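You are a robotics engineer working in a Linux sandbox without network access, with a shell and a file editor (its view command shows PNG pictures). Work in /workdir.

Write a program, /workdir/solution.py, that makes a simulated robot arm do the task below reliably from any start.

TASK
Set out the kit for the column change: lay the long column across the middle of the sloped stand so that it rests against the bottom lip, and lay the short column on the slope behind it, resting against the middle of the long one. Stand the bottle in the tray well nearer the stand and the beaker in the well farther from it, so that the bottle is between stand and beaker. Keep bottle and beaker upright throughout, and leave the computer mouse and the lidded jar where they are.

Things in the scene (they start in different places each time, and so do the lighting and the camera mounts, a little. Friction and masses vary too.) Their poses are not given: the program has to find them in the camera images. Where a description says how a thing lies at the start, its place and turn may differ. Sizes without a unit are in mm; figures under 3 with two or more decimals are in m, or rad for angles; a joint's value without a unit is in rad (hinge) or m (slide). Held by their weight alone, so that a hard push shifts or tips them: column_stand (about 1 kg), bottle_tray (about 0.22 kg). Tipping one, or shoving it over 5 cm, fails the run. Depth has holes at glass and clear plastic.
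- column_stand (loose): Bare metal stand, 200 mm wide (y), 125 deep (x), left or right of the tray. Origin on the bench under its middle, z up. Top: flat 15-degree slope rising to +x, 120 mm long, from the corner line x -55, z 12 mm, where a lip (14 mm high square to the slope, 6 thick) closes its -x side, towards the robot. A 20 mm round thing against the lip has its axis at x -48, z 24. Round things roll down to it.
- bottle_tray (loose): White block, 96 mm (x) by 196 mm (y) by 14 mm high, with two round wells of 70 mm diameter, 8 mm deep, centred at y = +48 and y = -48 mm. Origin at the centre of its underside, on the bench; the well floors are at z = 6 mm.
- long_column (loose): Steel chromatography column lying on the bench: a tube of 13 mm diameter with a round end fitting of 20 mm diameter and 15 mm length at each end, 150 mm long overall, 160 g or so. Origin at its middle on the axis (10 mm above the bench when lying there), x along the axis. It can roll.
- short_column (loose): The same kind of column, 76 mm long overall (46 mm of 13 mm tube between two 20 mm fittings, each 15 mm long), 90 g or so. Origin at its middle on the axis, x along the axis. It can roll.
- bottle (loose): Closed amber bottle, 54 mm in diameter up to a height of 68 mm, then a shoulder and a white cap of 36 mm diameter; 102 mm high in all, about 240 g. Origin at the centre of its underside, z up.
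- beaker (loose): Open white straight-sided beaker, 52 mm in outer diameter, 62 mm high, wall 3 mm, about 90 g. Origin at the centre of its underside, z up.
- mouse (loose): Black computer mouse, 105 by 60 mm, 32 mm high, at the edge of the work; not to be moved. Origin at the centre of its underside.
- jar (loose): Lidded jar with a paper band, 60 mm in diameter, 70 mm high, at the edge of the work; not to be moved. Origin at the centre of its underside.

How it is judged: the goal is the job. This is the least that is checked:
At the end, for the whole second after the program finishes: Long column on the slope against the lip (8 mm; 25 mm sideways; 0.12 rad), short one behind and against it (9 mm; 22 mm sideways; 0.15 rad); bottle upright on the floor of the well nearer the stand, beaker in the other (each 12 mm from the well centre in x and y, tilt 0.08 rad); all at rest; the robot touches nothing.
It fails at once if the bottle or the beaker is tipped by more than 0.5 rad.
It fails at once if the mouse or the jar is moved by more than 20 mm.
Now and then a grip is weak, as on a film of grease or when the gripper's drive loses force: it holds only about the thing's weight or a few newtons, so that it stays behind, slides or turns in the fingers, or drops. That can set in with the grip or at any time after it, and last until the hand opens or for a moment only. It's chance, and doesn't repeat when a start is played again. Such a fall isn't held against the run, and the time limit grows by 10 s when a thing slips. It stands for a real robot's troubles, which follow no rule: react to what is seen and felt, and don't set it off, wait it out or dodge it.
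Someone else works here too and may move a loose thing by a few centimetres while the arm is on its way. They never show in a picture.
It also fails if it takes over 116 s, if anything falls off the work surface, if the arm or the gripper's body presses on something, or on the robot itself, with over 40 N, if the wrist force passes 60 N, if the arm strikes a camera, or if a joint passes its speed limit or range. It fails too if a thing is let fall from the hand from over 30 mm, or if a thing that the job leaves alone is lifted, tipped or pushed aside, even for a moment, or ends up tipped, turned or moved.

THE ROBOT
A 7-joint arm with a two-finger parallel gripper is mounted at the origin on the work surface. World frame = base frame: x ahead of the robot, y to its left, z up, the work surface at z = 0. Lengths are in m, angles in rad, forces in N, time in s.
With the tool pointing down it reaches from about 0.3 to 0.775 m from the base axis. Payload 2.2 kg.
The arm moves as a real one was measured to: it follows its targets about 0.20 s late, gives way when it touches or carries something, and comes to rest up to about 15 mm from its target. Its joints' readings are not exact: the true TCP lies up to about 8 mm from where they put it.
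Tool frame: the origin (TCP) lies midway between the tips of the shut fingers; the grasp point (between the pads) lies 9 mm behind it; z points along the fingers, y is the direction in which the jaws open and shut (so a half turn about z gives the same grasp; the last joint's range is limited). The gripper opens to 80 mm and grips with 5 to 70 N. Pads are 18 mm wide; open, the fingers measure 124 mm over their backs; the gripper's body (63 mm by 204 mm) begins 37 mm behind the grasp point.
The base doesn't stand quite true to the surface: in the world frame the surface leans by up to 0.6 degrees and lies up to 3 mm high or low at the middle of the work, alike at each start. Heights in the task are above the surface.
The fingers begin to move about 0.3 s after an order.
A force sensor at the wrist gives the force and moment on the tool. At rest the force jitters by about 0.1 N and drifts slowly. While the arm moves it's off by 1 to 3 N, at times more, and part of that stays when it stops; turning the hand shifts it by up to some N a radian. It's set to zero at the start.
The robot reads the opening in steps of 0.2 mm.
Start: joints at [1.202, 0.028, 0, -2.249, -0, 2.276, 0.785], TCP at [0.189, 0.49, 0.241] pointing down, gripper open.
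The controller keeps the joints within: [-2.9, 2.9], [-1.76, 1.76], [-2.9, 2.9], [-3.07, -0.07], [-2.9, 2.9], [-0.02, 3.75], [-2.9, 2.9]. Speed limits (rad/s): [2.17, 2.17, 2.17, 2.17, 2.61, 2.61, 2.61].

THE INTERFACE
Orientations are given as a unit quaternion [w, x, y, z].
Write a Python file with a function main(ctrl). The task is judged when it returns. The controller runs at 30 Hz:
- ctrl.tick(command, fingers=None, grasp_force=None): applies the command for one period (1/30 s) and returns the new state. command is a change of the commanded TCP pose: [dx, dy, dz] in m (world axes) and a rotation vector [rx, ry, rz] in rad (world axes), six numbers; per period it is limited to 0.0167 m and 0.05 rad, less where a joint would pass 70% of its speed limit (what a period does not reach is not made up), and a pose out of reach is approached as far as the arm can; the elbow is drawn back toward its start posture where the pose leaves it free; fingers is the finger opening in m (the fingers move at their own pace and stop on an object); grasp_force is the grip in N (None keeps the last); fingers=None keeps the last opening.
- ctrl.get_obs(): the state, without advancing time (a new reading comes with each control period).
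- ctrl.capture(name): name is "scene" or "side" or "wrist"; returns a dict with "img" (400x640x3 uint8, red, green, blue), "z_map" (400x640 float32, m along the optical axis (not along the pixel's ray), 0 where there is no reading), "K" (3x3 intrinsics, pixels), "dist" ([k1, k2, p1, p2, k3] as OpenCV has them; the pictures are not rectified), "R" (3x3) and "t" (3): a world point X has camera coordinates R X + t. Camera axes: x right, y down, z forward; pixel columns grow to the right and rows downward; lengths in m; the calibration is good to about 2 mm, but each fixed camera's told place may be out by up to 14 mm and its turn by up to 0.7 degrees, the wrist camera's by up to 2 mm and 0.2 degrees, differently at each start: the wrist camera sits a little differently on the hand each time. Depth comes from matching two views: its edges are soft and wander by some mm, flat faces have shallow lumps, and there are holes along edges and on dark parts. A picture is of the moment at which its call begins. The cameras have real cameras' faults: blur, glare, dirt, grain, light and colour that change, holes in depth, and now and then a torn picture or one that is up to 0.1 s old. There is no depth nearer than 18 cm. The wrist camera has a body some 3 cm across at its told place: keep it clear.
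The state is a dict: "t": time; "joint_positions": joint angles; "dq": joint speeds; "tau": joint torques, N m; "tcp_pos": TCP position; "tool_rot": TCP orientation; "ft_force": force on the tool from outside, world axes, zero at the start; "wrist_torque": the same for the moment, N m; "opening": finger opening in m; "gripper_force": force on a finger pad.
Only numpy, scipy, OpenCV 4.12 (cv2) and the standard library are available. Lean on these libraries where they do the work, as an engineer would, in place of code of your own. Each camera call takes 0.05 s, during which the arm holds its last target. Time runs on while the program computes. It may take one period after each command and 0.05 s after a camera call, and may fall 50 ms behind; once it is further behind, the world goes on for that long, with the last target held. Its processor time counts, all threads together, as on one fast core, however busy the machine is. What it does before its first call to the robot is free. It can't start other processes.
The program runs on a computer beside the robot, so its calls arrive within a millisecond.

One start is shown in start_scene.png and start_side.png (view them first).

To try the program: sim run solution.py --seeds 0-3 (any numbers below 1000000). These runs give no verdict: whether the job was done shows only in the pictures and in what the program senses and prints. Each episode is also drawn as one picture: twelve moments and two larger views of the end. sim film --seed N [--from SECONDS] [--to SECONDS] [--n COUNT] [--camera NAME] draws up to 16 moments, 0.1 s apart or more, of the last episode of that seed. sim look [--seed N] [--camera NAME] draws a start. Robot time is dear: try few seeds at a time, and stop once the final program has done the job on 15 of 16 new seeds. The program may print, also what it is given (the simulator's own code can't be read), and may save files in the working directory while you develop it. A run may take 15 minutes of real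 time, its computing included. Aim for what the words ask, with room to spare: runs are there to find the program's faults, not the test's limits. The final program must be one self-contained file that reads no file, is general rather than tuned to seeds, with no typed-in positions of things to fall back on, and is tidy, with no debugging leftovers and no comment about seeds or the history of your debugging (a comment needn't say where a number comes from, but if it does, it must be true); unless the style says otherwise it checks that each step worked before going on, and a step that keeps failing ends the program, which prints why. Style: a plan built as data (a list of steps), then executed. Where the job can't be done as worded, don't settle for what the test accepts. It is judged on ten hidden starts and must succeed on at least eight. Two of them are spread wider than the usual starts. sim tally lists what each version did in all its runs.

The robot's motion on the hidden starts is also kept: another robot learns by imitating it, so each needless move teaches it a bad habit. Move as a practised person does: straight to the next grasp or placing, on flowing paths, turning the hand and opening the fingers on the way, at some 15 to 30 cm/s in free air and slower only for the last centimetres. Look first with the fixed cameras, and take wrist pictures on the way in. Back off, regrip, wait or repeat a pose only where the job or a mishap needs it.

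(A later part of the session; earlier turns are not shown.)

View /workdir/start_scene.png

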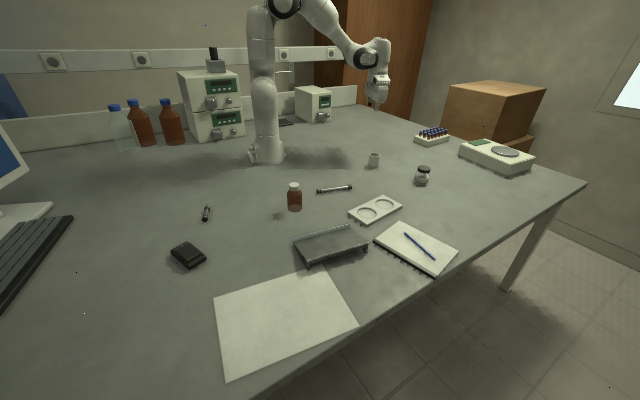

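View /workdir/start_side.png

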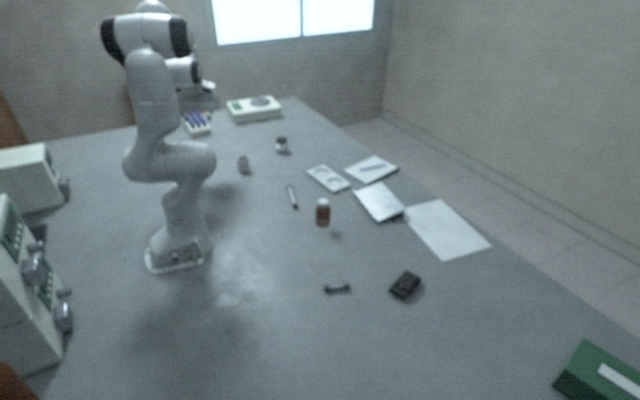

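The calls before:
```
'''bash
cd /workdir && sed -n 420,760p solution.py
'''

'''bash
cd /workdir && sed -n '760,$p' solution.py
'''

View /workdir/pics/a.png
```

```text
        """Height and slopes, if the last pictures agree that the thing is propped up on something."""
        last = self.perches[-2:]
        return np.mean(last, axis=0) if last and all(perch is not None for perch in last) else None

    def update(self, pose, error, slack, now):
        """Blend in a measurement, or jump to it if the thing has plainly moved."""
        change = np.r_[pose[:2] - self.pose[:2], wrap(pose[2] - self.pose[2], np.pi)]
        variance = self.error**2 + 0.003**2 * min(now - self.seen_at, 4)
        moved = np.hypot(*change[:2]) > slack or abs(change[2]) > 20 * slack
        gain = 1 if moved else variance / (variance + error**2)
        self.pose = self.pose + gain * change
        self.error, self.seen_at = np.sqrt(gain) * error, now
        self.sightings = 1 if moved else self.sightings + 1


@functools.lru_cache(maxsize=None)
def hull(name):
    """Points on the top of a thing, in its own frame."""
    shape = SHAPES[name]
    if shape.round:
        rings = [(0.018, 0.102), (0.027, 0.078)] if name == "bottle" else [(0.026, 0.062)]
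        angles = np.linspace(0, 2 * np.pi, 16, endpoint=False)
        return np.array([(r * np.cos(a), r * np.sin(a), z) for r, z in rings for a in angles])
    x, y = (grid.ravel() for grid in np.meshgrid(
        *(np.linspace(0.001 - half, half - 0.001, int(half / 0.005) + 1) for half in shape.half)))
    return np.c_[x, y, shape.top(x, y) if name in SUPPORTS else np.full(len(x), shape.height)]


class Scene:
    """The estimated poses of the things, kept up to date from the pictures."""

    def __init__(self):
        self.things = {}
        self.clutter = np.zeros((0, 3))     # points on everything else: jar, mouse, equipment
        self.held = None
        self.held_along = 0.0               # where the TCP is on a held column, in the tool's x

    def let_go(self):
        self.held, self.held_along = None, 0.0

    def pose(self, name):
        return self.things[name].pose

    def poses(self, but=None):
        return {name: thing.pose for name, thing in self.things.items() if name not in (but, self.held)}

    def survey(self, views, names, ruled_out=()):
        """Find the named things in the fixed cameras' views, but not at the places ruled out."""
        placed = [self.poses() for _ in views]
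        for poses, name in itertools.product(placed, names):
            poses.pop(name, None)
        for name in names:
            if SHAPES[name].round:
                found = [np.r_[xy, 0] for view in views for xy, top in tall_things(view)
                         if TALL_TOPS[name][0] < top - self.floor(xy) < TALL_TOPS[name][1]
                         and all(np.hypot(*(xy - place)) > 0.03 for place in ruled_out)]
                found = sorted(found, key=lambda pose: -sum(np.hypot(*(pose - other)[:2]) < 0.05 for other in found))
            else:
                sources = views
                if name in COLUMNS:
                    sources = [LowView(view, poses, ruled_out) for view, poses in zip(views, placed)]
                matches = search_area(sources, name, placed)
                found = [m.pose for m in sorted(matches, key=lambda m: m.misfit) if m.misfit < 0.55]
                for poses, m in zip(placed, matches):
                    poses[name] = m.pose
            if not found:
                raise Mishap(name, "is not seen by the fixed cameras")
            agreeing = [pose for pose in found if np.hypot(*(pose - found[0])[:2]) < 0.05]
            self.things[name] = Estimate(np.r_[np.mean(agreeing, axis=0)[:2], found[0][2]])

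    def map_clutter(self, views):
        """Whatever both cameras see standing on the bench that is none of the known things."""
        xy = area_grid(COARSE_CELL)
        top = np.min([cv2.dilate(cv2.medianBlur(view.top, 3), np.ones((3, 3), np.uint8)) for view in views], axis=0)
        for name, pose in self.poses().items():
            top[(abs(to_local(pose, xy)) < np.add(SHAPES[name].half, 0.03)).all(-1)] = 0
        points = np.dstack([xy, cv2.dilate(top, None)])[::2, ::2]
        self.clutter = points[points[..., 2] > 0.02]

    def track(self, view, speed, now):
        """Refine the things that a wrist picture shows; speed is how fast the view was sliding."""
        for name, thing in self.things.items():
            shape = SHAPES[name]
            if name == self.held or not view.shows(np.r_[thing.pose[:2], shape.height], 2 * min(shape.half)):
                continue
            found = match(view, name, thing.pose, 0.06, self.poses(but=name))
            if found.trusted(name, thing.astray):
                error = (0.001 + 0.02 * speed) / found.seen
                thing.update(found.pose, error, 0.004 + 0.1 * speed + 2 * error, now)
                if name in GRIPS:
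                    thing.perches.append(view.perch(name, found.pose, self.floor(found.pose[:2])))

    def search(self, view, name, now):
        """Look for a lost thing all over a wrist picture."""
        found = match(view, name, self.pose(name), 0.25, self.poses(but=name), search_turns(name))
        found = match(view, name, found.pose, 0.01, self.poses(but=name))
        if not found.trusted(name, astray=True) or name in GRIPS and found.seen < 0.7:
            return False
        self.things[name] = Estimate(found.pose, 0.003, now, sightings=1, astray=True)
        return True

    def floor(self, xy):
        """The height of what a thing at this place would rest on."""
        return max([0.0] + [float(SHAPES[name].top(*to_local(self.pose(name), xy)))
                            for name in SUPPORTS if name in self.things])

    def seat(self, name):
        """The height at which a thing sits, and the slopes in x and y of what it sits on."""
        pose, perch = self.pose(name), self.things[name].perch()
        ground = np.tan(SLOPE) * turn(self.pose("stand")[2])[:, 0] * self.on_stand(name)
        if perch is None:
            return self.floor(pose[:2]), ground
        across = turn(pose[2])[:, 1] * (name in COLUMNS)
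        return perch[0], perch[1:] + across * (across @ ground)

    def points(self, name, pose=None):
        """Points on the top of a thing, where it is or at another pose."""
        if pose is None:
            pose, base = self.pose(name), 0 if name in SUPPORTS else self.seat(name)[0]
        else:
            base = self.floor(pose[:2])
        return np.c_[to_world(pose, hull(name)[:, :2]), hull(name)[:, 2] + base]

    def obstacles(self, *but):
        return np.vstack([self.clutter] + [self.points(name) for name in self.poses() if name not in but])

    def home(self, name):
        """Where a thing belongs."""
        stand, tray = self.pose("stand"), self.pose("tray")
        if name in COLUMNS:
            x, y = LIP_REST_X, 0.0
            if name == "short":
                x += COLUMN_PITCH
                if self.on_stand("long"):
                    y = to_local(stand, self.pose("long")[:2])[1]
            return np.r_[to_world(stand, (x, y)), stand[2] + np.pi / 2]
        wells = sorted(to_world(tray, [(0, WELL_OFFSET), (0, -WELL_OFFSET)]),
                       key=lambda well: np.hypot(*(well - stand[:2])))
        return np.r_[wells[name == "beaker"], 0]

    def on_stand(self, name):
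        return bool((abs(to_local(self.pose("stand"), self.pose(name)[:2])) < SHAPES["stand"].half).all())

    def off_home(self, name):
        """How far a thing is from home: along, across and in turn."""
        home, pose = self.home(name), self.pose(name)
        return abs(np.r_[to_local(home, pose[:2]), wrap(pose[2] - home[2], np.pi)])

    def at_home(self, name, leeway=0.0):
        off = self.off_home(name) - (leeway, leeway, 10 * leeway)
        if name in COLUMNS:
            return (off < (0.017, 0.006, 0.09)).all()
        return (off[:2] < 0.010).all() and (leeway > 0 or self.things[name].perch() is None)

    def off_centre(self, name):
        """Whether a column has rolled down the slope, but not to the middle."""
        if name not in COLUMNS or not self.on_stand(name):
            return False
        along, across, turned = self.off_home(name)
        return along > 0.012 and across < 0.02 and turned < 0.35


# ------------------------------------------------------------------ hand poses and paths
#
# A hand pose is (x, y, z, yaw, tilt about x, tilt about y), z being the height above the bench.
# With no tilt the fingers point straight down, and yaw is the heading of the camera's side.

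DOWN = Rotation.from_rotvec([np.pi, 0, 0])
YAW_RANGE = (-1.7, 2.9)     # yaw less the bearing from the base, within the last joint's range
SPEED, TURN_SPEED = 0.25, 1.05
LOOK_GAP = 0.09             # with the TCP this far above a thing, the wrist camera has its depth


@dataclass(frozen=True)
class Grip:
    width: float            # of the thing between the pads
    height: float           # of the TCP above what the thing rests on
    approach: tuple         # openings on the way in, the preferred one first
    release: float
    force: float
    slide: float            # how far the thing can slide down and still be held


GRIPS = {
    "long": Grip(0.013, 0.0035, (0.045, 0.028), 0.020, 40, 0.005),
    "short": Grip(0.013, 0.0035, (0.045, 0.028), 0.020, 40, 0.005),
    "bottle": Grip(0.036, 0.085, (0.072,), 0.060, 40, 0.012),
    "beaker": Grip(0.052, 0.028, (0.080,), 0.074, 30, 0.025),
}
PUSH_GAP = 0.008            # between the fingers and a column's end before a push
NO_ROOM = 0.002             # with a smaller gap than this the fingers would strike something
ROLL_IN = 0.019             # a column is let go this far up the slope, to leave room for a finger


def orientation(poses):
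    poses = np.atleast_2d(poses)
    zero = np.zeros((len(poses), 1))
    return (Rotation.from_rotvec(np.c_[poses[:, 4:], zero])
            * Rotation.from_rotvec(np.c_[zero, zero, poses[:, 3]]) * DOWN)


def bearing(pose):
    return np.arctan2(pose[1], pose[0])


def slope_pose(stand, xy, height, yaw):
    """The hand square to the slope, its TCP at a height over the point below an axis at xy."""
    uphill = turn(stand[2])[:, 0]
    normal = np.r_[-np.sin(SLOPE) * uphill, np.cos(SLOPE)]
    axis = np.r_[xy, slope_height(to_local(stand, xy)[0]) + COLUMN_RADIUS / np.cos(SLOPE)]
    return np.r_[axis + (height - COLUMN_RADIUS) * normal, yaw, SLOPE * uphill[1], -SLOPE * uphill[0]]


@dataclass(frozen=True)
class Step:
    action: str             # "pick", "place", "leave"; after a mishap also "find" or "push"
    thing: str
    yaw: float = 0.0        # for a round thing the hand's yaw, for a column the yaw it should be near
    skew: float = 0.0       # turn of the jaws away from square to a column
    along: float = 0.0      # how far from its middle a column is gripped
    opening: float = 0.0
    room: float = 0.0       # the gap around the hand when the step was planned
    way: tuple = (0, 0)     # of a push: by how much the column is to be moved
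    aside: tuple = (0, 0)   # of a push: how far off the column's axis the fingers go

    def touches(self):
        """The things that the hand is meant to come close to."""
        if self.action != "place":
            return (self.thing,)
        return ("stand", *COLUMNS) if self.thing in COLUMNS else ("tray", self.thing)

    def room_now(self, scene):
        return clearance(self.hand_pose(scene), hand_boxes(self.opening), scene.obstacles(*self.touches()))[0]

    def hand_pose(self, scene):
        """Where this step takes the hand, given where things now are."""
        name, grip = self.thing, GRIPS[self.thing]
        pose = scene.home(name) if self.action == "place" else scene.pose(name)
        yaw, stand = self.yaw, scene.pose("stand")
        if name in COLUMNS:
            yaw += wrap(pose[2] + self.skew - yaw, np.pi)
        if name in COLUMNS and self.action == "place":
            xy = pose[:2] + ROLL_IN * turn(stand[2])[:, 0] + scene.held_along * turn(yaw)[:, 0]
            return slope_pose(stand, xy, grip.height, yaw)
        if self.action == "push":
            behind = (SHAPES[name].half[0] + 0.009 + PUSH_GAP) * unit(self.way)
            xy = pose[:2] - behind + self.aside
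            return slope_pose(stand, xy, 0.006, yaw) if scene.on_stand(name) else np.r_[xy, 0.006, yaw, 0, 0]
        if self.action == "place":
            return np.r_[pose[:2], WELL_FLOOR + grip.height, yaw, 0, 0]
        base, slopes = scene.seat(name)
        shift = self.along * turn(pose[2])[:, 0] + (SHAPES[name].height - grip.height) * slopes
        return np.r_[pose[:2] + shift, base + slopes @ shift + grip.height, yaw, slopes[1], -slopes[0]]


def hand_boxes(opening, held=None, along=0.0):
    """The hand, and what it holds, as boxes in the tool frame: x from, x to, |y| from, |y| to, lowest z."""
    inner = opening / 2
    boxes = [(-0.0105, 0.0105, inner, inner + 0.015, 0), (-0.0105, 0.0105, inner, inner + 0.023, -0.016),
             (-0.032, 0.032, 0, 0.102, -0.046), (0, 0.095, 0, 0.022, -0.073)]
    if held:
        x, y = SHAPES[held].half
        boxes.append((-x - along, x - along, 0, y, GRIPS[held].height + GRIPS[held].slide))
    return boxes


def clearance(poses, boxes, points, sideways=1.0):
    """The gap between the hand and the points for each pose; sideways scales level distances."""
    poses = np.atleast_2d(poses)
    near = ((points[:, :2] > poses[:, :2].min(0) - 0.17) & (points[:, :2] < poses[:, :2].max(0) + 0.17)).all(1)
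    gap = np.full(len(poses), 0.1)
    if near.any():
        local = (points[near] - poses[:, None, :3]) @ orientation(poses).as_matrix()
        x, y, z = np.float32(local).transpose(2, 0, 1)
        y = abs(y)
        for x0, x1, y0, y1, bottom in boxes:
            level = (x - np.clip(x, x0, x1))**2 + (y - np.clip(y, y0, y1))**2
            gap = np.minimum(gap, np.sqrt((sideways**2 * level + np.maximum(z - bottom, 0)**2).min(1)))
    return gap


def elbow_bend(points):
    """How far the elbow is from straight when the hand points down at these points."""
    upper, fore = 0.327, 0.393
    reach2 = (np.hypot(points[:, 0], points[:, 1]) - 0.088)**2 + (points[:, 2] - 0.114)**2
    return np.arccos(np.clip((reach2 - upper**2 - fore**2) / (2 * upper * fore), -1, 0.97))


def bow(a, b, points):
    """How to bend the straight line from a to b so that it does not pass close by the robot's base."""
    along = (b - a) / max((b - a) @ (b - a), 1e-9)
    u, nearest = (points - a) @ along, -a @ along
    closest = a + nearest * (b - a)
    lack = min(0.37, np.hypot(*a), np.hypot(*b)) - np.hypot(*closest)
    if lack <= 0 or not 0.02 < nearest < 0.98:
        return 0
    return np.outer(u * (1 - u) / (nearest * (1 - nearest)), lack * closest / np.hypot(*closest))


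class Path:
    """An arch: straight up, a bend, across, a bend, straight down. Its goal may shift on the way."""

    ACROSS, BEND_IN, DESCENT, END = 12, 20, 28, 36      # the indices at which its parts begin

    def __init__(self, start, goal, heights, landing=0.04, moving=0.06, top_speed=SPEED):
        self.start, self.heights, self.landing, self.moving = start, heights, landing, moving
        self.top_speed, self.progress, self.limit = top_speed, 0.0, self.END
        self.aim(goal)

    def aim(self, goal):
        self.goal = goal
        lift, top_out, top_in, drop = self.heights
        a, b = self.start[:2], goal[:2]
        distance = np.hypot(*(b - a))
        share = min(0.48, 0.09 / max(distance, 1e-6))
        corner_out, corner_in = np.r_[a, top_out], np.r_[b, top_in]
        knots = [self.start[:3], np.r_[a, lift], corner_out + share * (corner_in - corner_out),
                 corner_in + share * (corner_out - corner_in), np.r_[b, drop], goal[:3]]
        parts = [knots[0][None]]
        for p, q, corner, count in zip(knots, knots[1:], (None, corner_out, None, corner_in, None), (4, 8, 8, 8, 8)):
            u = np.linspace(0, 1, count + 1)[1:, None]
            corner = (p + q) / 2 if corner is None else corner
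            parts.append((1 - u)**2 * p + 2 * u * (1 - u) * corner + u**2 * q)
        points = np.vstack(parts)
        points[:, :2] += bow(a, b, points[:, :2])
        lengths = np.linalg.norm(np.diff(points, axis=0), axis=1)
        run = np.r_[0, np.cumsum(lengths + 1e-4)]
        u = np.clip((run - run[4]) / (run[self.DESCENT] - run[4]), 0, 1)[:, None]
        u = (u + u * u * (3 - 2 * u)) / 2
        self.poses = np.c_[points, self.start[3:] + u * (goal[3:] - self.start[3:])]
        middle = (run[1:] + run[:-1]) / 2
        speed = np.minimum(np.minimum(self.moving + 4 * middle, self.landing + 1.7 * (run[-1] - middle)), self.top_speed)
        yaw, swing = np.diff(self.poses[:, 3]), np.diff(bearing(points.T))
        self.times = np.max([lengths / speed, abs(yaw) / TURN_SPEED, abs(yaw - swing) / (1.2 * TURN_SPEED),
                             abs(np.diff(elbow_bend(points))) / 0.9, np.full(self.END, 1e-4)], axis=0)

    def advance(self, duration):
        """Go on for a while, but not past the limit; returns the pose reached."""
        clock, index = np.r_[0, np.cumsum(self.times)], np.arange(self.END + 1)
        onward = np.interp(np.interp(self.progress, index, clock) + duration, clock, index)
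        self.progress = max(self.progress, min(onward, self.limit))
```

```text
        self.progress = max(self.progress, min(onward, self.limit))
        i = min(int(self.progress), self.END - 1)
        return self.poses[i] + (self.progress - i) * (self.poses[i + 1] - self.poses[i])


def clear_path(start, goal, heights, boxes, obstacles, **pace):
    """The arch of at least the given heights that keeps well clear of the obstacles."""
    lift, top_out, top_in, drop = heights
    ends = clearance([start, goal], boxes, obstacles, 0.45)
    wanted = np.full(Path.END + 1, 0.02)
    wanted[:6], wanted[Path.DESCENT - 1:] = np.minimum(0.8 * ends, 0.02)
    for _ in range(10):
        path = Path(start, goal, (lift, top_out, top_in, drop), **pace)
        tight = np.flatnonzero(clearance(path.poses[4:Path.DESCENT + 1], boxes, obstacles, 0.45)
                               < wanted[4:Path.DESCENT + 1]) + 4
        if not len(tight):
            break
        if tight.min() < Path.ACROSS + 6:
            top_out += 0.012
            lift += 0.014 * (tight.min() < Path.ACROSS)
        if tight.max() > Path.BEND_IN - 6:
            top_in += 0.012
            drop += 0.014 * (tight.max() > Path.BEND_IN)
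        top_out, top_in = max(top_out, lift), max(top_in, drop)
    return path


# ------------------------------------------------------------------ the plan

def options(scene, action, name):
    """The ways of doing a step, each with what it costs beside the travel, in seconds."""
    grip = GRIPS[name]
    pose = scene.pose(name) if action == "pick" else scene.home(name)
    openings, skews, alongs = (grip.approach if action == "pick" else (grip.release,)), [0], [0]
    if name in COLUMNS and action == "pick":
        free_tube = SHAPES[name].half[0] - 0.027
        skews, alongs = (0, -0.25, 0.25, -0.45, 0.45), np.array([0, -0.5, 0.5, -1, 1]) * free_tube
    yaws = scene.pose("tray")[2] + np.arange(-12, 18) * np.pi / 12
    if name in COLUMNS:
        yaws = pose[2] + np.arange(-3, 4) * np.pi
    return [(Step(action, name, yaw + skew, skew, along, opening),
             16 * abs(skew) + (1 + 80 * abs(along)) * (along != 0) + 1.5 * openings.index(opening))
            for yaw, skew, along, opening in itertools.product(yaws, skews, alongs, openings)
            if YAW_RANGE[0] < yaw + skew - bearing(pose) < YAW_RANGE[1]]


def push_to_centre(scene, hand, name):
    """No finger fits behind a column that has rolled down the slope, so it is centred by its end."""
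    uphill, along = turn(scene.pose("stand")[2]).T
    way = along * (along @ (scene.home(name) - scene.pose(name))[:2])
    yaw = min((step.yaw for step, _ in options(scene, "place", name)), key=lambda yaw: abs(yaw - hand[3]))
    return Step("push", name, yaw, way=tuple(way), aside=tuple(0.013 * uphill))


def push_clear(scene, hand, name):
    """The shortest push along its axis that brings a wedged column to where it can be gripped, or None."""
    pose, half = scene.pose(name), SHAPES[name].half[0]
    along, across = turn(pose[2]).T
    obstacles = scene.obstacles(name)
    x, y = to_local(pose, obstacles[:, :2]).T
    yaws = sorted({step.yaw for step, _ in options(scene, "pick", name) if not step.skew},
                  key=lambda yaw: abs(yaw - hand[3]))
    for distance, sign, yaw in itertools.product(np.arange(0.02, 0.2, 0.02), (1, -1), yaws):
        way = sign * distance * along
        grasp = np.r_[pose[:2] + way, GRIPS[name].height, yaw, 0, 0]
        ahead = (sign * x > half) & (sign * x < half + distance + 0.01) & (abs(y) < 0.004)
        if ahead.any() or clearance(grasp, hand_boxes(GRIPS[name].approach[-1]), obstacles)[0] < 0.01:
            continue
        for aside in (0, 0.012, -0.012, 0.018, -0.018):
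            step = Step("push", name, yaw, way=tuple(way), aside=tuple(aside * across))
            sweep = step.hand_pose(scene) + np.outer(np.linspace(0, 1, 12), np.r_[way, 0, 0, 0, 0])
            if clearance(sweep, hand_boxes(0), obstacles).min() > NO_ROOM:
                return step
    return None


def make_plan(scene, hand, names):
    """The list of steps that takes the named things home, or first frees a column that cannot be gripped."""
    if not names:
        return []
    steps = best_order(scene, hand, names)
    for k, step in enumerate(steps):
        if step.action != "pick" or step.thing not in COLUMNS or scene.held:
            continue
        if not scene.things[step.thing].sightings:      # too rough a place to tell: judge it from near by
            steps[k] = replace(step, room=max(step.room, 3 * NO_ROOM))
        elif scene.off_centre(step.thing):
            return [push_to_centre(scene, hand, step.thing), Step("find", step.thing)]
        elif step.room < NO_ROOM and not scene.on_stand(step.thing):
            if push := push_clear(scene, hand, step.thing):
                return [push, Step("find", step.thing)]
    return steps + [Step("leave", steps[-1].thing)]


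def best_order(scene, hand, names):
    """The picks and placings that get the job done soonest with room for the hand."""
    before = {name: scene.points(name) for name in scene.things}
    after = {name: scene.points(name, scene.home(name)) for name in names}
    choices = {}
    for action, name in itertools.product(("pick", "place"), names):
        steps, costs = zip(*options(scene, action, name))
        poses = np.array([step.hand_pose(scene) for step in steps])
        groups = {(other, moved): points for moved, group in enumerate((before, after))
                  for other, points in group.items() if other not in steps[0].touches()}
        groups["clutter", False] = scene.clutter
        gaps = {key: np.zeros(len(steps)) for key in groups}
        for opening in {step.opening for step in steps}:
            these = [step.opening == opening for step in steps]
            for key, points in groups.items():
                gaps[key][these] = clearance(poses[these], hand_boxes(opening), points)
        choices[action, name] = steps, np.array(costs), poses, gaps

    def best_for(order):
        total, last, plans = np.zeros(1), hand[None], [[]]
        for k, name in enumerate(order):
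            for action in ("place",) if name == scene.held else ("pick", "place"):
                steps, costs, poses, gaps = choices[action, name]
                gap = np.min([g for (other, moved), g in gaps.items() if moved == (other in order[:k])], axis=0)
                travel = np.linalg.norm(poses[:, None, :2] - last[:, :2], axis=2) / SPEED
                turning = abs(poses[:, None, 3] - last[:, 3]) / TURN_SPEED
                cost = total + np.maximum(travel + 0.4, turning) + 0.3 * turning
                total = cost.min(1) + costs + np.interp(gap, (0, 0.004, 0.008, 0.025), (100, 12, 2, 0))
                plans = [plans[i] + [replace(step, room=room)] for i, step, room in zip(cost.argmin(1), steps, gap)]
                last = poses
        return total.min(), plans[total.argmin()]

    orders = [order for order in itertools.permutations(names) if scene.held in (None, order[0])
              and (scene.held == "short" or [name for name in order if name in COLUMNS] != ["short", "long"])]
    return min(map(best_for, orders), key=lambda result: result[0])[1]


# ------------------------------------------------------------------ the arm

PERIOD, SUBSTEP, PICTURE_TIME = 1 / 30, 1 / 120, 0.05
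SMOOTHING = np.hanning(32) / np.hanning(32).sum()
LAG = 24                    # substeps by which the arm follows its target
OFFSET_LIMIT = np.array([0.025, 0.025, 0.025, 0.12, 0.08, 0.08])

# Denavit-Hartenberg figures (a, d, alpha in quarter turns) of the seven joints.
LINKS = [(0, 0.333, 0), (0, 0, -1), (0, 0.316, 1), (0.0825, 0, 1), (-0.0825, 0.384, -1), (0, 0, 1), (0.088, 0, 1)]
# Measured on the moving arm: the angle by which friction holds each joint back, and its lag beyond LAG.
JOINT_PLAY = np.array([0, 0.004, 0, 0.008, 0.008, 0.015, 0.014])
JOINT_DRAG = np.array([0, 0.05, 0, 0.05, 0, 0.06, 0])


def jacobian(joints, tcp):
    frame, columns = np.eye(4), []
    for (a, d, quarter), angle in zip(LINKS, joints):
        c, s, ca, sa = np.cos(angle), np.sin(angle), 1 - abs(quarter), quarter
        frame = frame @ [[c, -s, 0, a], [s * ca, c * ca, -sa, -d * sa], [s * sa, c * sa, ca, d * ca], [0, 0, 0, 1]]
        columns.append(np.r_[np.cross(frame[:3, 2], tcp - frame[:3, 3]), frame[:3, 2]])
    return np.transpose(columns)


class Arm:
    """Follows a path smoothly and takes out the offset at which the arm would come to rest."""

    def __init__(self, ctrl):
        self.ctrl = ctrl
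        self.state = ctrl.get_obs()
        self.position, self.rotation = self.state["tcp_pos"].copy(), self.read_rotation()    # as commanded
        self.benches = deque([np.zeros(3)], maxlen=5)       # the bench's rise and lean in recent pictures
        self.offset = np.zeros(6)
        self.play = np.zeros(7)                             # the side of its friction that each joint is on
        self.forces = deque([self.state["ft_force"]], maxlen=18)
        self.heights = deque([self.position[2]] * 4, maxlen=4)
        self.speed = 0.0
        self.fingers = self.grasp_force = None
        self.clock = self.now
        self.stop()

    @property
    def now(self):
        return self.state["t"]

    def read_rotation(self):
        return Rotation.from_quat(self.state["tool_rot"], scalar_first=True)

    def reading(self):
        """The hand pose according to the joints."""
        matrix, position = self.read_rotation().as_matrix(), self.state["tcp_pos"]
        axis = np.array([matrix[1, 2], -matrix[0, 2], 0])
        tilt = axis / np.sinc(np.arccos(min(-matrix[2, 2], 1)) / np.pi)
        heading = Rotation.from_rotvec(-tilt).apply(matrix[:, 0])
        middle = bearing(position) + np.mean(YAW_RANGE)
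        return np.r_[position, middle + wrap(bearing(heading) - middle, 2 * np.pi), tilt[:2]]

    def note_bench(self, view):
        """The joints' errors tilt the hand much the same way, seen from the base, all over the bench."""
        self.benches.append(np.r_[view.rise, view.lean[:2] @ turn(bearing(self.state["tcp_pos"]))])

    def correction(self):
        """What has to be added to a reading to give the pose over the bench."""
        rise, *lean = np.median(list(self.benches)[1:] or self.benches, axis=0)
        return np.r_[0, 0, rise, 0, turn(bearing(self.state["tcp_pos"])) @ lean]

    def pose(self):
        return self.reading() + self.correction()

    def stop(self):
        """Stay where the hand is now."""
        self.target = self.pose()
        self.recent = deque([self.reading()] * len(SMOOTHING), maxlen=len(SMOOTHING))
        self.sent = deque([self.reading()] * LAG, maxlen=LAG)
        self.wanted = self.reading() + self.offset

    def pace(self):
        """The speed of the target."""
        return np.linalg.norm((self.recent[-1] - self.recent[-5])[:3]) / PERIOD

    def push(self):
        """The force that has come on in the last moments."""
        forces = np.array(self.forces)
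        return forces[-2:].mean(0) - np.median(forces[:6], axis=0)

    def blocked(self):
        """Whether the hand has been brought to rest by something under it.

        The force alone would not do: it jumps by several newtons while the arm moves."""
        heights = list(self.heights)
        still = heights[-4] - heights[-1] < 0.001
        pressing = self.sent[0][2] < heights[-1] - 0.005
        return still and pressing and self.push()[2] > 2

    def against_friction(self, change, velocity):
        """How far to aim past a pose so that friction leaves the hand on it."""
        matrix = jacobian(self.state["joint_positions"], self.state["tcp_pos"])[[0, 1, 2, 5, 3, 4]]
        inverse = np.linalg.pinv(matrix * (1, 1, 0, 1, 1, 1, 1), rcond=0.01)
        self.play = np.clip(self.play + inverse @ change / 0.004, -1, 1)
        return matrix @ (JOINT_PLAY * self.play + JOINT_DRAG * (inverse @ velocity))

    def tick(self, path=None, lead=0.0, touching=False):
        """One control period along a path; lead is extra time that the command will have to last."""
        self.state = self.ctrl.get_obs()
        until = self.now + PERIOD + lead
        steps = int(np.clip(round((until - self.clock) / SUBSTEP), 1, 9))
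        self.clock = until
        begin = self.target
        if path:
            self.target = path.advance(steps * SUBSTEP)
        correction = self.correction()
        for pose in np.linspace(begin, self.target, steps + 1)[1:]:
            self.recent.append(pose - correction)
            self.sent.append(SMOOTHING @ np.array(self.recent))
        wanted = self.sent[-1] + self.offset
        wanted = wanted + self.against_friction(wanted - self.wanted, (self.sent[-1] - self.sent[-5]) / PERIOD)
        self.wanted = self.sent[-1] + self.offset
        move = wanted[:3] - self.position
        spin = (orientation(wanted)[0] * self.rotation.inv()).as_rotvec()
        share = min(1, 0.0135 / max(np.linalg.norm(move), 1e-9), 0.049 / max(np.linalg.norm(spin), 1e-9))
        before = self.state["tcp_pos"]
        self.state = self.ctrl.tick(np.r_[move, spin] * share, self.fingers, self.grasp_force)
        self.position = self.position + move * share
        self.rotation = Rotation.from_rotvec(spin * share) * self.rotation
        self.speed = np.hypot(*(self.state["tcp_pos"] - before)[:2]) / PERIOD
        self.forces.append(self.state["ft_force"])
        self.heights.append(self.state["tcp_pos"][2])
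        if not touching:
            pace = abs(self.sent[-1] - self.sent[0]) / (LAG * SUBSTEP)
            gain = 2.2 / (1 + (pace / (0.06, 0.06, 0.06, 0.3, 0.3, 0.3))**2)
            self.offset += gain * PERIOD * (self.sent[0] - self.reading())
            self.offset = np.clip(self.offset, -OFFSET_LIMIT, OFFSET_LIMIT)


# ------------------------------------------------------------------ doing the job

GOAL_RATE = np.array([0.15, 0.15, 0.15, 0.8, 0.5, 0.5])     # how fast a path's goal may follow a new sighting
SEARCH_HEIGHT = 0.26
REACH = (0.27, 0.785)       # from the base axis, with the hand pointing down
MAX_FAILURES = 4            # for each thing


class Job:
    def __init__(self, ctrl):
        self.ctrl, self.arm, self.scene = ctrl, Arm(ctrl), Scene()
        self.pictured_at = -np.inf
        self.pushes = Counter()
        self.placed = set()         # things that have been put down at home
        self.unchecked = None       # the thing last let go, until it has been seen at home

    # ---- looking and checking

    def survey(self, names, ruled_out=()):
        """Look for things with the fixed cameras."""
        bursts = zip(*[[self.ctrl.capture(camera) for camera in ("scene", "side")] for _ in range(5)])
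        views = [fixed_view(burst) for burst in bursts]
        self.scene.survey(views, names, ruled_out)
        return views

    def look(self):
        """Take a wrist picture and learn from it."""
        arm = self.arm
        arm.state = self.ctrl.get_obs()
        self.pictured_at = arm.now
        picture = self.ctrl.capture("wrist")
        try:
            view = View(picture, cv2.medianBlur(picture["z_map"], 3), arm.state["tcp_pos"], FINE_CELL, 2)
        except NoBench:
            return None
        arm.note_bench(view)
        self.scene.track(view, arm.speed + 0.05 * abs(arm.state["dq"][6]), arm.now)
        return view

    def check_placed(self):
        """Confirm the thing just let go; of those confirmed before, notice any that has been moved."""
        for name in self.placed:
            sightings = self.scene.things[name].sightings
            there = self.scene.at_home(name, leeway=0 if name == self.unchecked else 0.008)
            if sightings >= 2 and not there:
                raise Mishap(name, "is not where it belongs")
            if name == self.unchecked and sightings and there:
                self.unchecked = None

    def gripping(self, name):
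        return abs(self.arm.state["opening"] - GRIPS[name].width) < 0.004

    # ---- moving

    def advance(self, path, interval=np.inf):
        """One period along a path, with a wrist picture if the last is older than the interval."""
        arm, held = self.arm, self.scene.held
        due = arm.now - self.pictured_at > interval and arm.pose()[2] > 0.085
        arm.tick(path, PICTURE_TIME / 2 * due)
        if held and not self.gripping(held):
            raise Mishap(held, "slipped out of the fingers")
        if due:
            self.look()
            self.check_placed()

    def go(self, goal, speed=SPEED, interval=0.15):
        """Move straight to a pose."""
        arm = self.arm
        start = arm.target
        path = Path(start, goal, (start[2], start[2], goal[2], goal[2]), landing=0.1,
                    moving=max(arm.pace(), 0.06), top_speed=speed)
        if np.allclose(start, goal, atol=0.002):
            return
        while path.progress < Path.END:
            self.advance(path, interval)
        arrived = arm.now
        while arm.now < arrived + 0.35:
            self.advance(path, interval)

    def leaving_heights(self):
        """Up to where the empty hand rises straight, and how high it then goes to see what it left."""
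        z = self.arm.target[2]
        if not self.unchecked:
            return z, z
        top = self.scene.points(self.unchecked)[:, 2].max()
        return max(z, top + 0.015), max(z, top + LOOK_GAP + 0.03)

    def arch(self, step, goal, look_height):
        """The path from here to a step's pose."""
        arm, scene = self.arm, self.scene
        start = arm.target
        if scene.held:
            rest = scene.floor(start[:2]) + GRIPS[step.thing].height
            drop = goal[2] + 0.04
            top_in = max(look_height + 0.012, drop + 0.015)
            lift, top_out = max(start[2], rest + 0.015), max(start[2], rest + 0.055, top_in - 0.02)
            boxes = hand_boxes(GRIPS[step.thing].width, step.thing, scene.held_along)
        else:
            lift, top_out = self.leaving_heights()
            drop, top_in = look_height - 0.02, look_height + 0.045
            if np.hypot(*(goal - start)[:2]) < 0.08 and start[2] > look_height:
                top_in = min(top_in, top_out)
            boxes = hand_boxes(step.opening)
        return clear_path(start, goal, (lift, top_out, top_in, drop), boxes, scene.obstacles(step.thing),
                          moving=max(arm.pace(), 0.06))

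    def travel(self, step, watched):
        """Follow an arch to a step's pose, steering by wrist pictures of the watched thing.

        In each period of the final descent it yields how far the hand is from that pose."""
        arm, scene = self.arm, self.scene
        if not REACH[0] < np.hypot(*step.hand_pose(scene)[:2]) < REACH[1] + 0.015:
            raise Mishap(watched, "is out of reach")
        beyond = np.array([0, 0, -0.004 if scene.held else 0, 0, 0, 0])     # to be sure of touching down
        look_height = scene.points(watched)[:, 2].max() + LOOK_GAP
        path = self.arch(step, step.hand_pose(scene) + beyond, look_height)
        gate = max(np.flatnonzero(np.r_[1, path.poses[1:, 2]] > look_height)[-1], Path.BEND_IN + 3)
        waited = 0.0
        while True:
            goal = step.hand_pose(scene)
            shift = goal + beyond - path.goal
            path.aim(path.goal + np.clip(shift, -GOAL_RATE * PERIOD, GOAL_RATE * PERIOD))
            height = arm.pose()[2]
            if not scene.held and height > path.heights[0] - 0.01:
                arm.fingers = step.opening
            in_sight = height > look_height - 0.02 or path.progress < gate
            unseen = in_sight and arm.now - scene.things[watched].seen_at > 1.2
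            path.limit = gate if unseen or np.hypot(*shift[:2]) > 0.006 else Path.END
            waited += PERIOD * (path.progress >= path.limit)
            if unseen and waited > 0.7:
                raise Mishap(watched, "is not to be seen where it was")
            if waited > 2.5:
                raise Mishap(step.thing, "the hand does not get there")
            if self.unchecked and path.progress > Path.DESCENT:
                raise Mishap(self.unchecked, "was not seen after it was let go")
            keen = path.progress > Path.BEND_IN - 2 or self.unchecked
            self.advance(path, (0.13 if keen else 0.23) if in_sight else np.inf)
            if np.linalg.norm(arm.push()) > (15 if path.progress < Path.DESCENT else 30):
                raise Mishap(step.thing, "the hand met something on the way")
            just_seen = scene.things[watched].seen_at == arm.now
            if just_seen and step.room_now(scene) < min(step.room - 2 * NO_ROOM, 0.005):
                raise Crowded
            if path.progress > Path.DESCENT:
                yield arm.pose() - goal

    # ---- the steps

    def pick(self, step):
        arm, scene, name = self.arm, self.scene, step.thing
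        for error in self.travel(step, name):
            if error[2] < 0.014 and np.hypot(*error[:2]) < 0.005:
                break
            if arm.blocked() and error[2] > 0.005:
                raise Mishap(name, "the fingers met something")
        last_bit = Path(arm.target, step.hand_pose(scene), (arm.target[2],) * 4)
        if not self.close_on(name, last_bit):
            print(f"At {arm.now:.1f} s the grip on the {name} feels weak; gripping again.")
            self.open_to(GRIPS[name].release, GRIPS[name].release - 0.002)
            self.close_on(name, last_bit)
        scene.held = name
        scene.held_along = step.along * np.cos(arm.target[3] - scene.pose(name)[2])

    def close_on(self, name, path):
        """Shut the fingers on a thing; returns whether the grip came up to strength."""
        arm, force = self.arm, GRIPS[name].force
        arm.fingers, arm.grasp_force = 0.0, force
        deadline = arm.now + 1.5
        while arm.now < deadline:
            arm.tick(path)
            if self.gripping(name) and arm.state["gripper_force"] > 0.7 * force:
                return True
            if self.gripping(name):
                deadline = min(deadline, arm.now + 0.25)
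        if not self.gripping(name):
            width = arm.state["opening"]
            self.open_to(GRIPS[name].approach[0], min(width + 0.006, GRIPS[name].approach[0] - 0.002))
            raise Mishap(name, f"the fingers stopped at {width * 1000:.0f} mm")
        return False

    def open_to(self, opening, enough):
        """Open the fingers, and wait until they are open enough."""
        arm = self.arm
        arm.fingers, deadline = opening, arm.now + 1.0
        while arm.state["opening"] < enough and arm.now < deadline:
            arm.tick(touching=True)

    def place(self, step):
        arm, name = self.arm, step.thing
        for error in self.travel(step, support_of(name)):
            if error[2] < 0.0045 and np.hypot(*error[:2]) < 0.006:
                break
            if arm.blocked():
                if error[2] > GRIPS[name].slide + 0.018:
                    raise Mishap(name, "the way down is blocked")
                arm.stop()
                break
        self.open_to(step.opening, GRIPS[name].width + 0.001)
        self.scene.things[name] = Estimate(self.scene.home(name))
        self.scene.let_go()
        self.unchecked = name
        self.placed.add(name)

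    def push(self, step):
        """Slide a column along its axis with the shut fingers."""
        arm, scene, name = self.arm, self.scene, step.thing
        self.pushes[name] += 1
        if self.pushes[name] > MAX_FAILURES:
            raise Mishap(name, "does not go where it is pushed")
        for error in self.travel(step, name):
            if error[2] < 0.004:
                break
            if arm.blocked():
                raise Mishap(name, "the fingers met something")
        goal = step.hand_pose(scene)
        goal[:2] += step.way + PUSH_GAP * unit(step.way)
        self.go(goal, speed=0.08, interval=np.inf)
        scene.things[name] = Estimate(scene.pose(name) + (*step.way, 0))

    def leave(self, step):
        goal = self.arm.target.copy()
        goal[2] = self.leaving_heights()[1]
        self.go(goal)
        if self.unchecked:
            raise Mishap(self.unchecked, "was not seen after it was let go")

    def find(self, step):
        """After a mishap: get clear, and look for the thing from above, then with the fixed cameras."""
        arm, scene, name = self.arm, self.scene, step.thing
        if arm.target[2] < arm.pose()[2] - 0.003 or np.linalg.norm(arm.push()) > 8:
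            arm.stop()
        if scene.held and not self.gripping(scene.held):
            scene.things[scene.held] = Estimate(arm.pose()[[0, 1, 3]])
            scene.let_go()
        self.placed.discard(name)
        self.unchecked = None
        height = max(arm.target[2], SHAPES[name].height + LOOK_GAP + 0.06)
        self.go(np.r_[arm.target[:2], height, arm.target[3], 0, 0])
        if name == scene.held or self.spot(name) or self.spot(name, from_above=True):
            return
        self.survey([name], ruled_out=[scene.pose(name)[:2]])
        if not self.spot(name, from_above=True):
            raise Mishap(name, "is not to be found")

    def spot(self, name, from_above=False):
        """Search a wrist picture widely for a thing, from here or from high above where it should be."""
        arm, scene = self.arm, self.scene
        if from_above:
            self.go(np.r_[arm.target[:2], SEARCH_HEIGHT, arm.target[3:]])
            above = np.r_[scene.pose(name)[:2], arm.target[2:]]
            above[:2] *= np.clip(np.hypot(*above[:2]), REACH[0] + 0.05, REACH[1] - 0.05) / np.hypot(*above[:2])
            above[3] = np.clip(above[3], *(bearing(above) + np.array(YAW_RANGE)))
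            self.go(above)
        misses, last, deadline = 0, np.inf, arm.now + 5
        while misses < 2 and arm.now < deadline:
            view = self.look()
            if scene.things[name].seen_at == arm.now or view and scene.search(view, name, arm.now):
                if np.hypot(*(scene.pose(name)[:2] - last)) < 0.002:        # it has stopped rolling
                    return True
                last = scene.pose(name)[:2]
            else:
                misses += 1
            for _ in range(8):
                self.advance(None)
        return False

    # ---- planning and executing

    def plan(self):
        """The steps for whatever is not yet at home."""
        scene = self.scene
        self.placed |= {name for name in GRIPS
                        if name != scene.held and scene.things[name].sightings and scene.at_home(name)}
        return make_plan(scene, self.arm.target, [name for name in GRIPS if name not in self.placed])

    def run(self):
        self.scene.map_clutter(self.survey(list(SHAPES)))
        self.look()
        self.arm.stop()
        failures = Counter()
        print({n: t.pose.round(3).tolist() for n, t in self.scene.things.items()})
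        plan = []
        while plan := plan or self.plan():
            step = plan.pop(0)
            print(f"{self.arm.now:.2f} {step.action} {step.thing} yaw {step.yaw:.2f} skew {step.skew} along {step.along:.3f} way {np.round(step.way, 3)} open {step.opening} room {step.room:.3f}")
            try:
                getattr(self, step.action)(step)
            except Crowded:
                plan = []
            except Mishap as mishap:
                print(f"At {self.arm.now:.1f} s, in '{step.action} {step.thing}': {mishap}")
                failures[mishap.thing] += 1
                if failures[mishap.thing] > MAX_FAILURES:
                    raise
                plan = [Step("find", mishap.thing)]
        print({n: to_local(self.scene.home(n), self.scene.pose(n)[:2]).round(4).tolist() for n in GRIPS})


def main(ctrl):
    try:
        Job(ctrl).run()
        print("Done: all four things were seen in their places.")
    except Mishap as mishap:
        print(f"Giving up. {mishap}")
```

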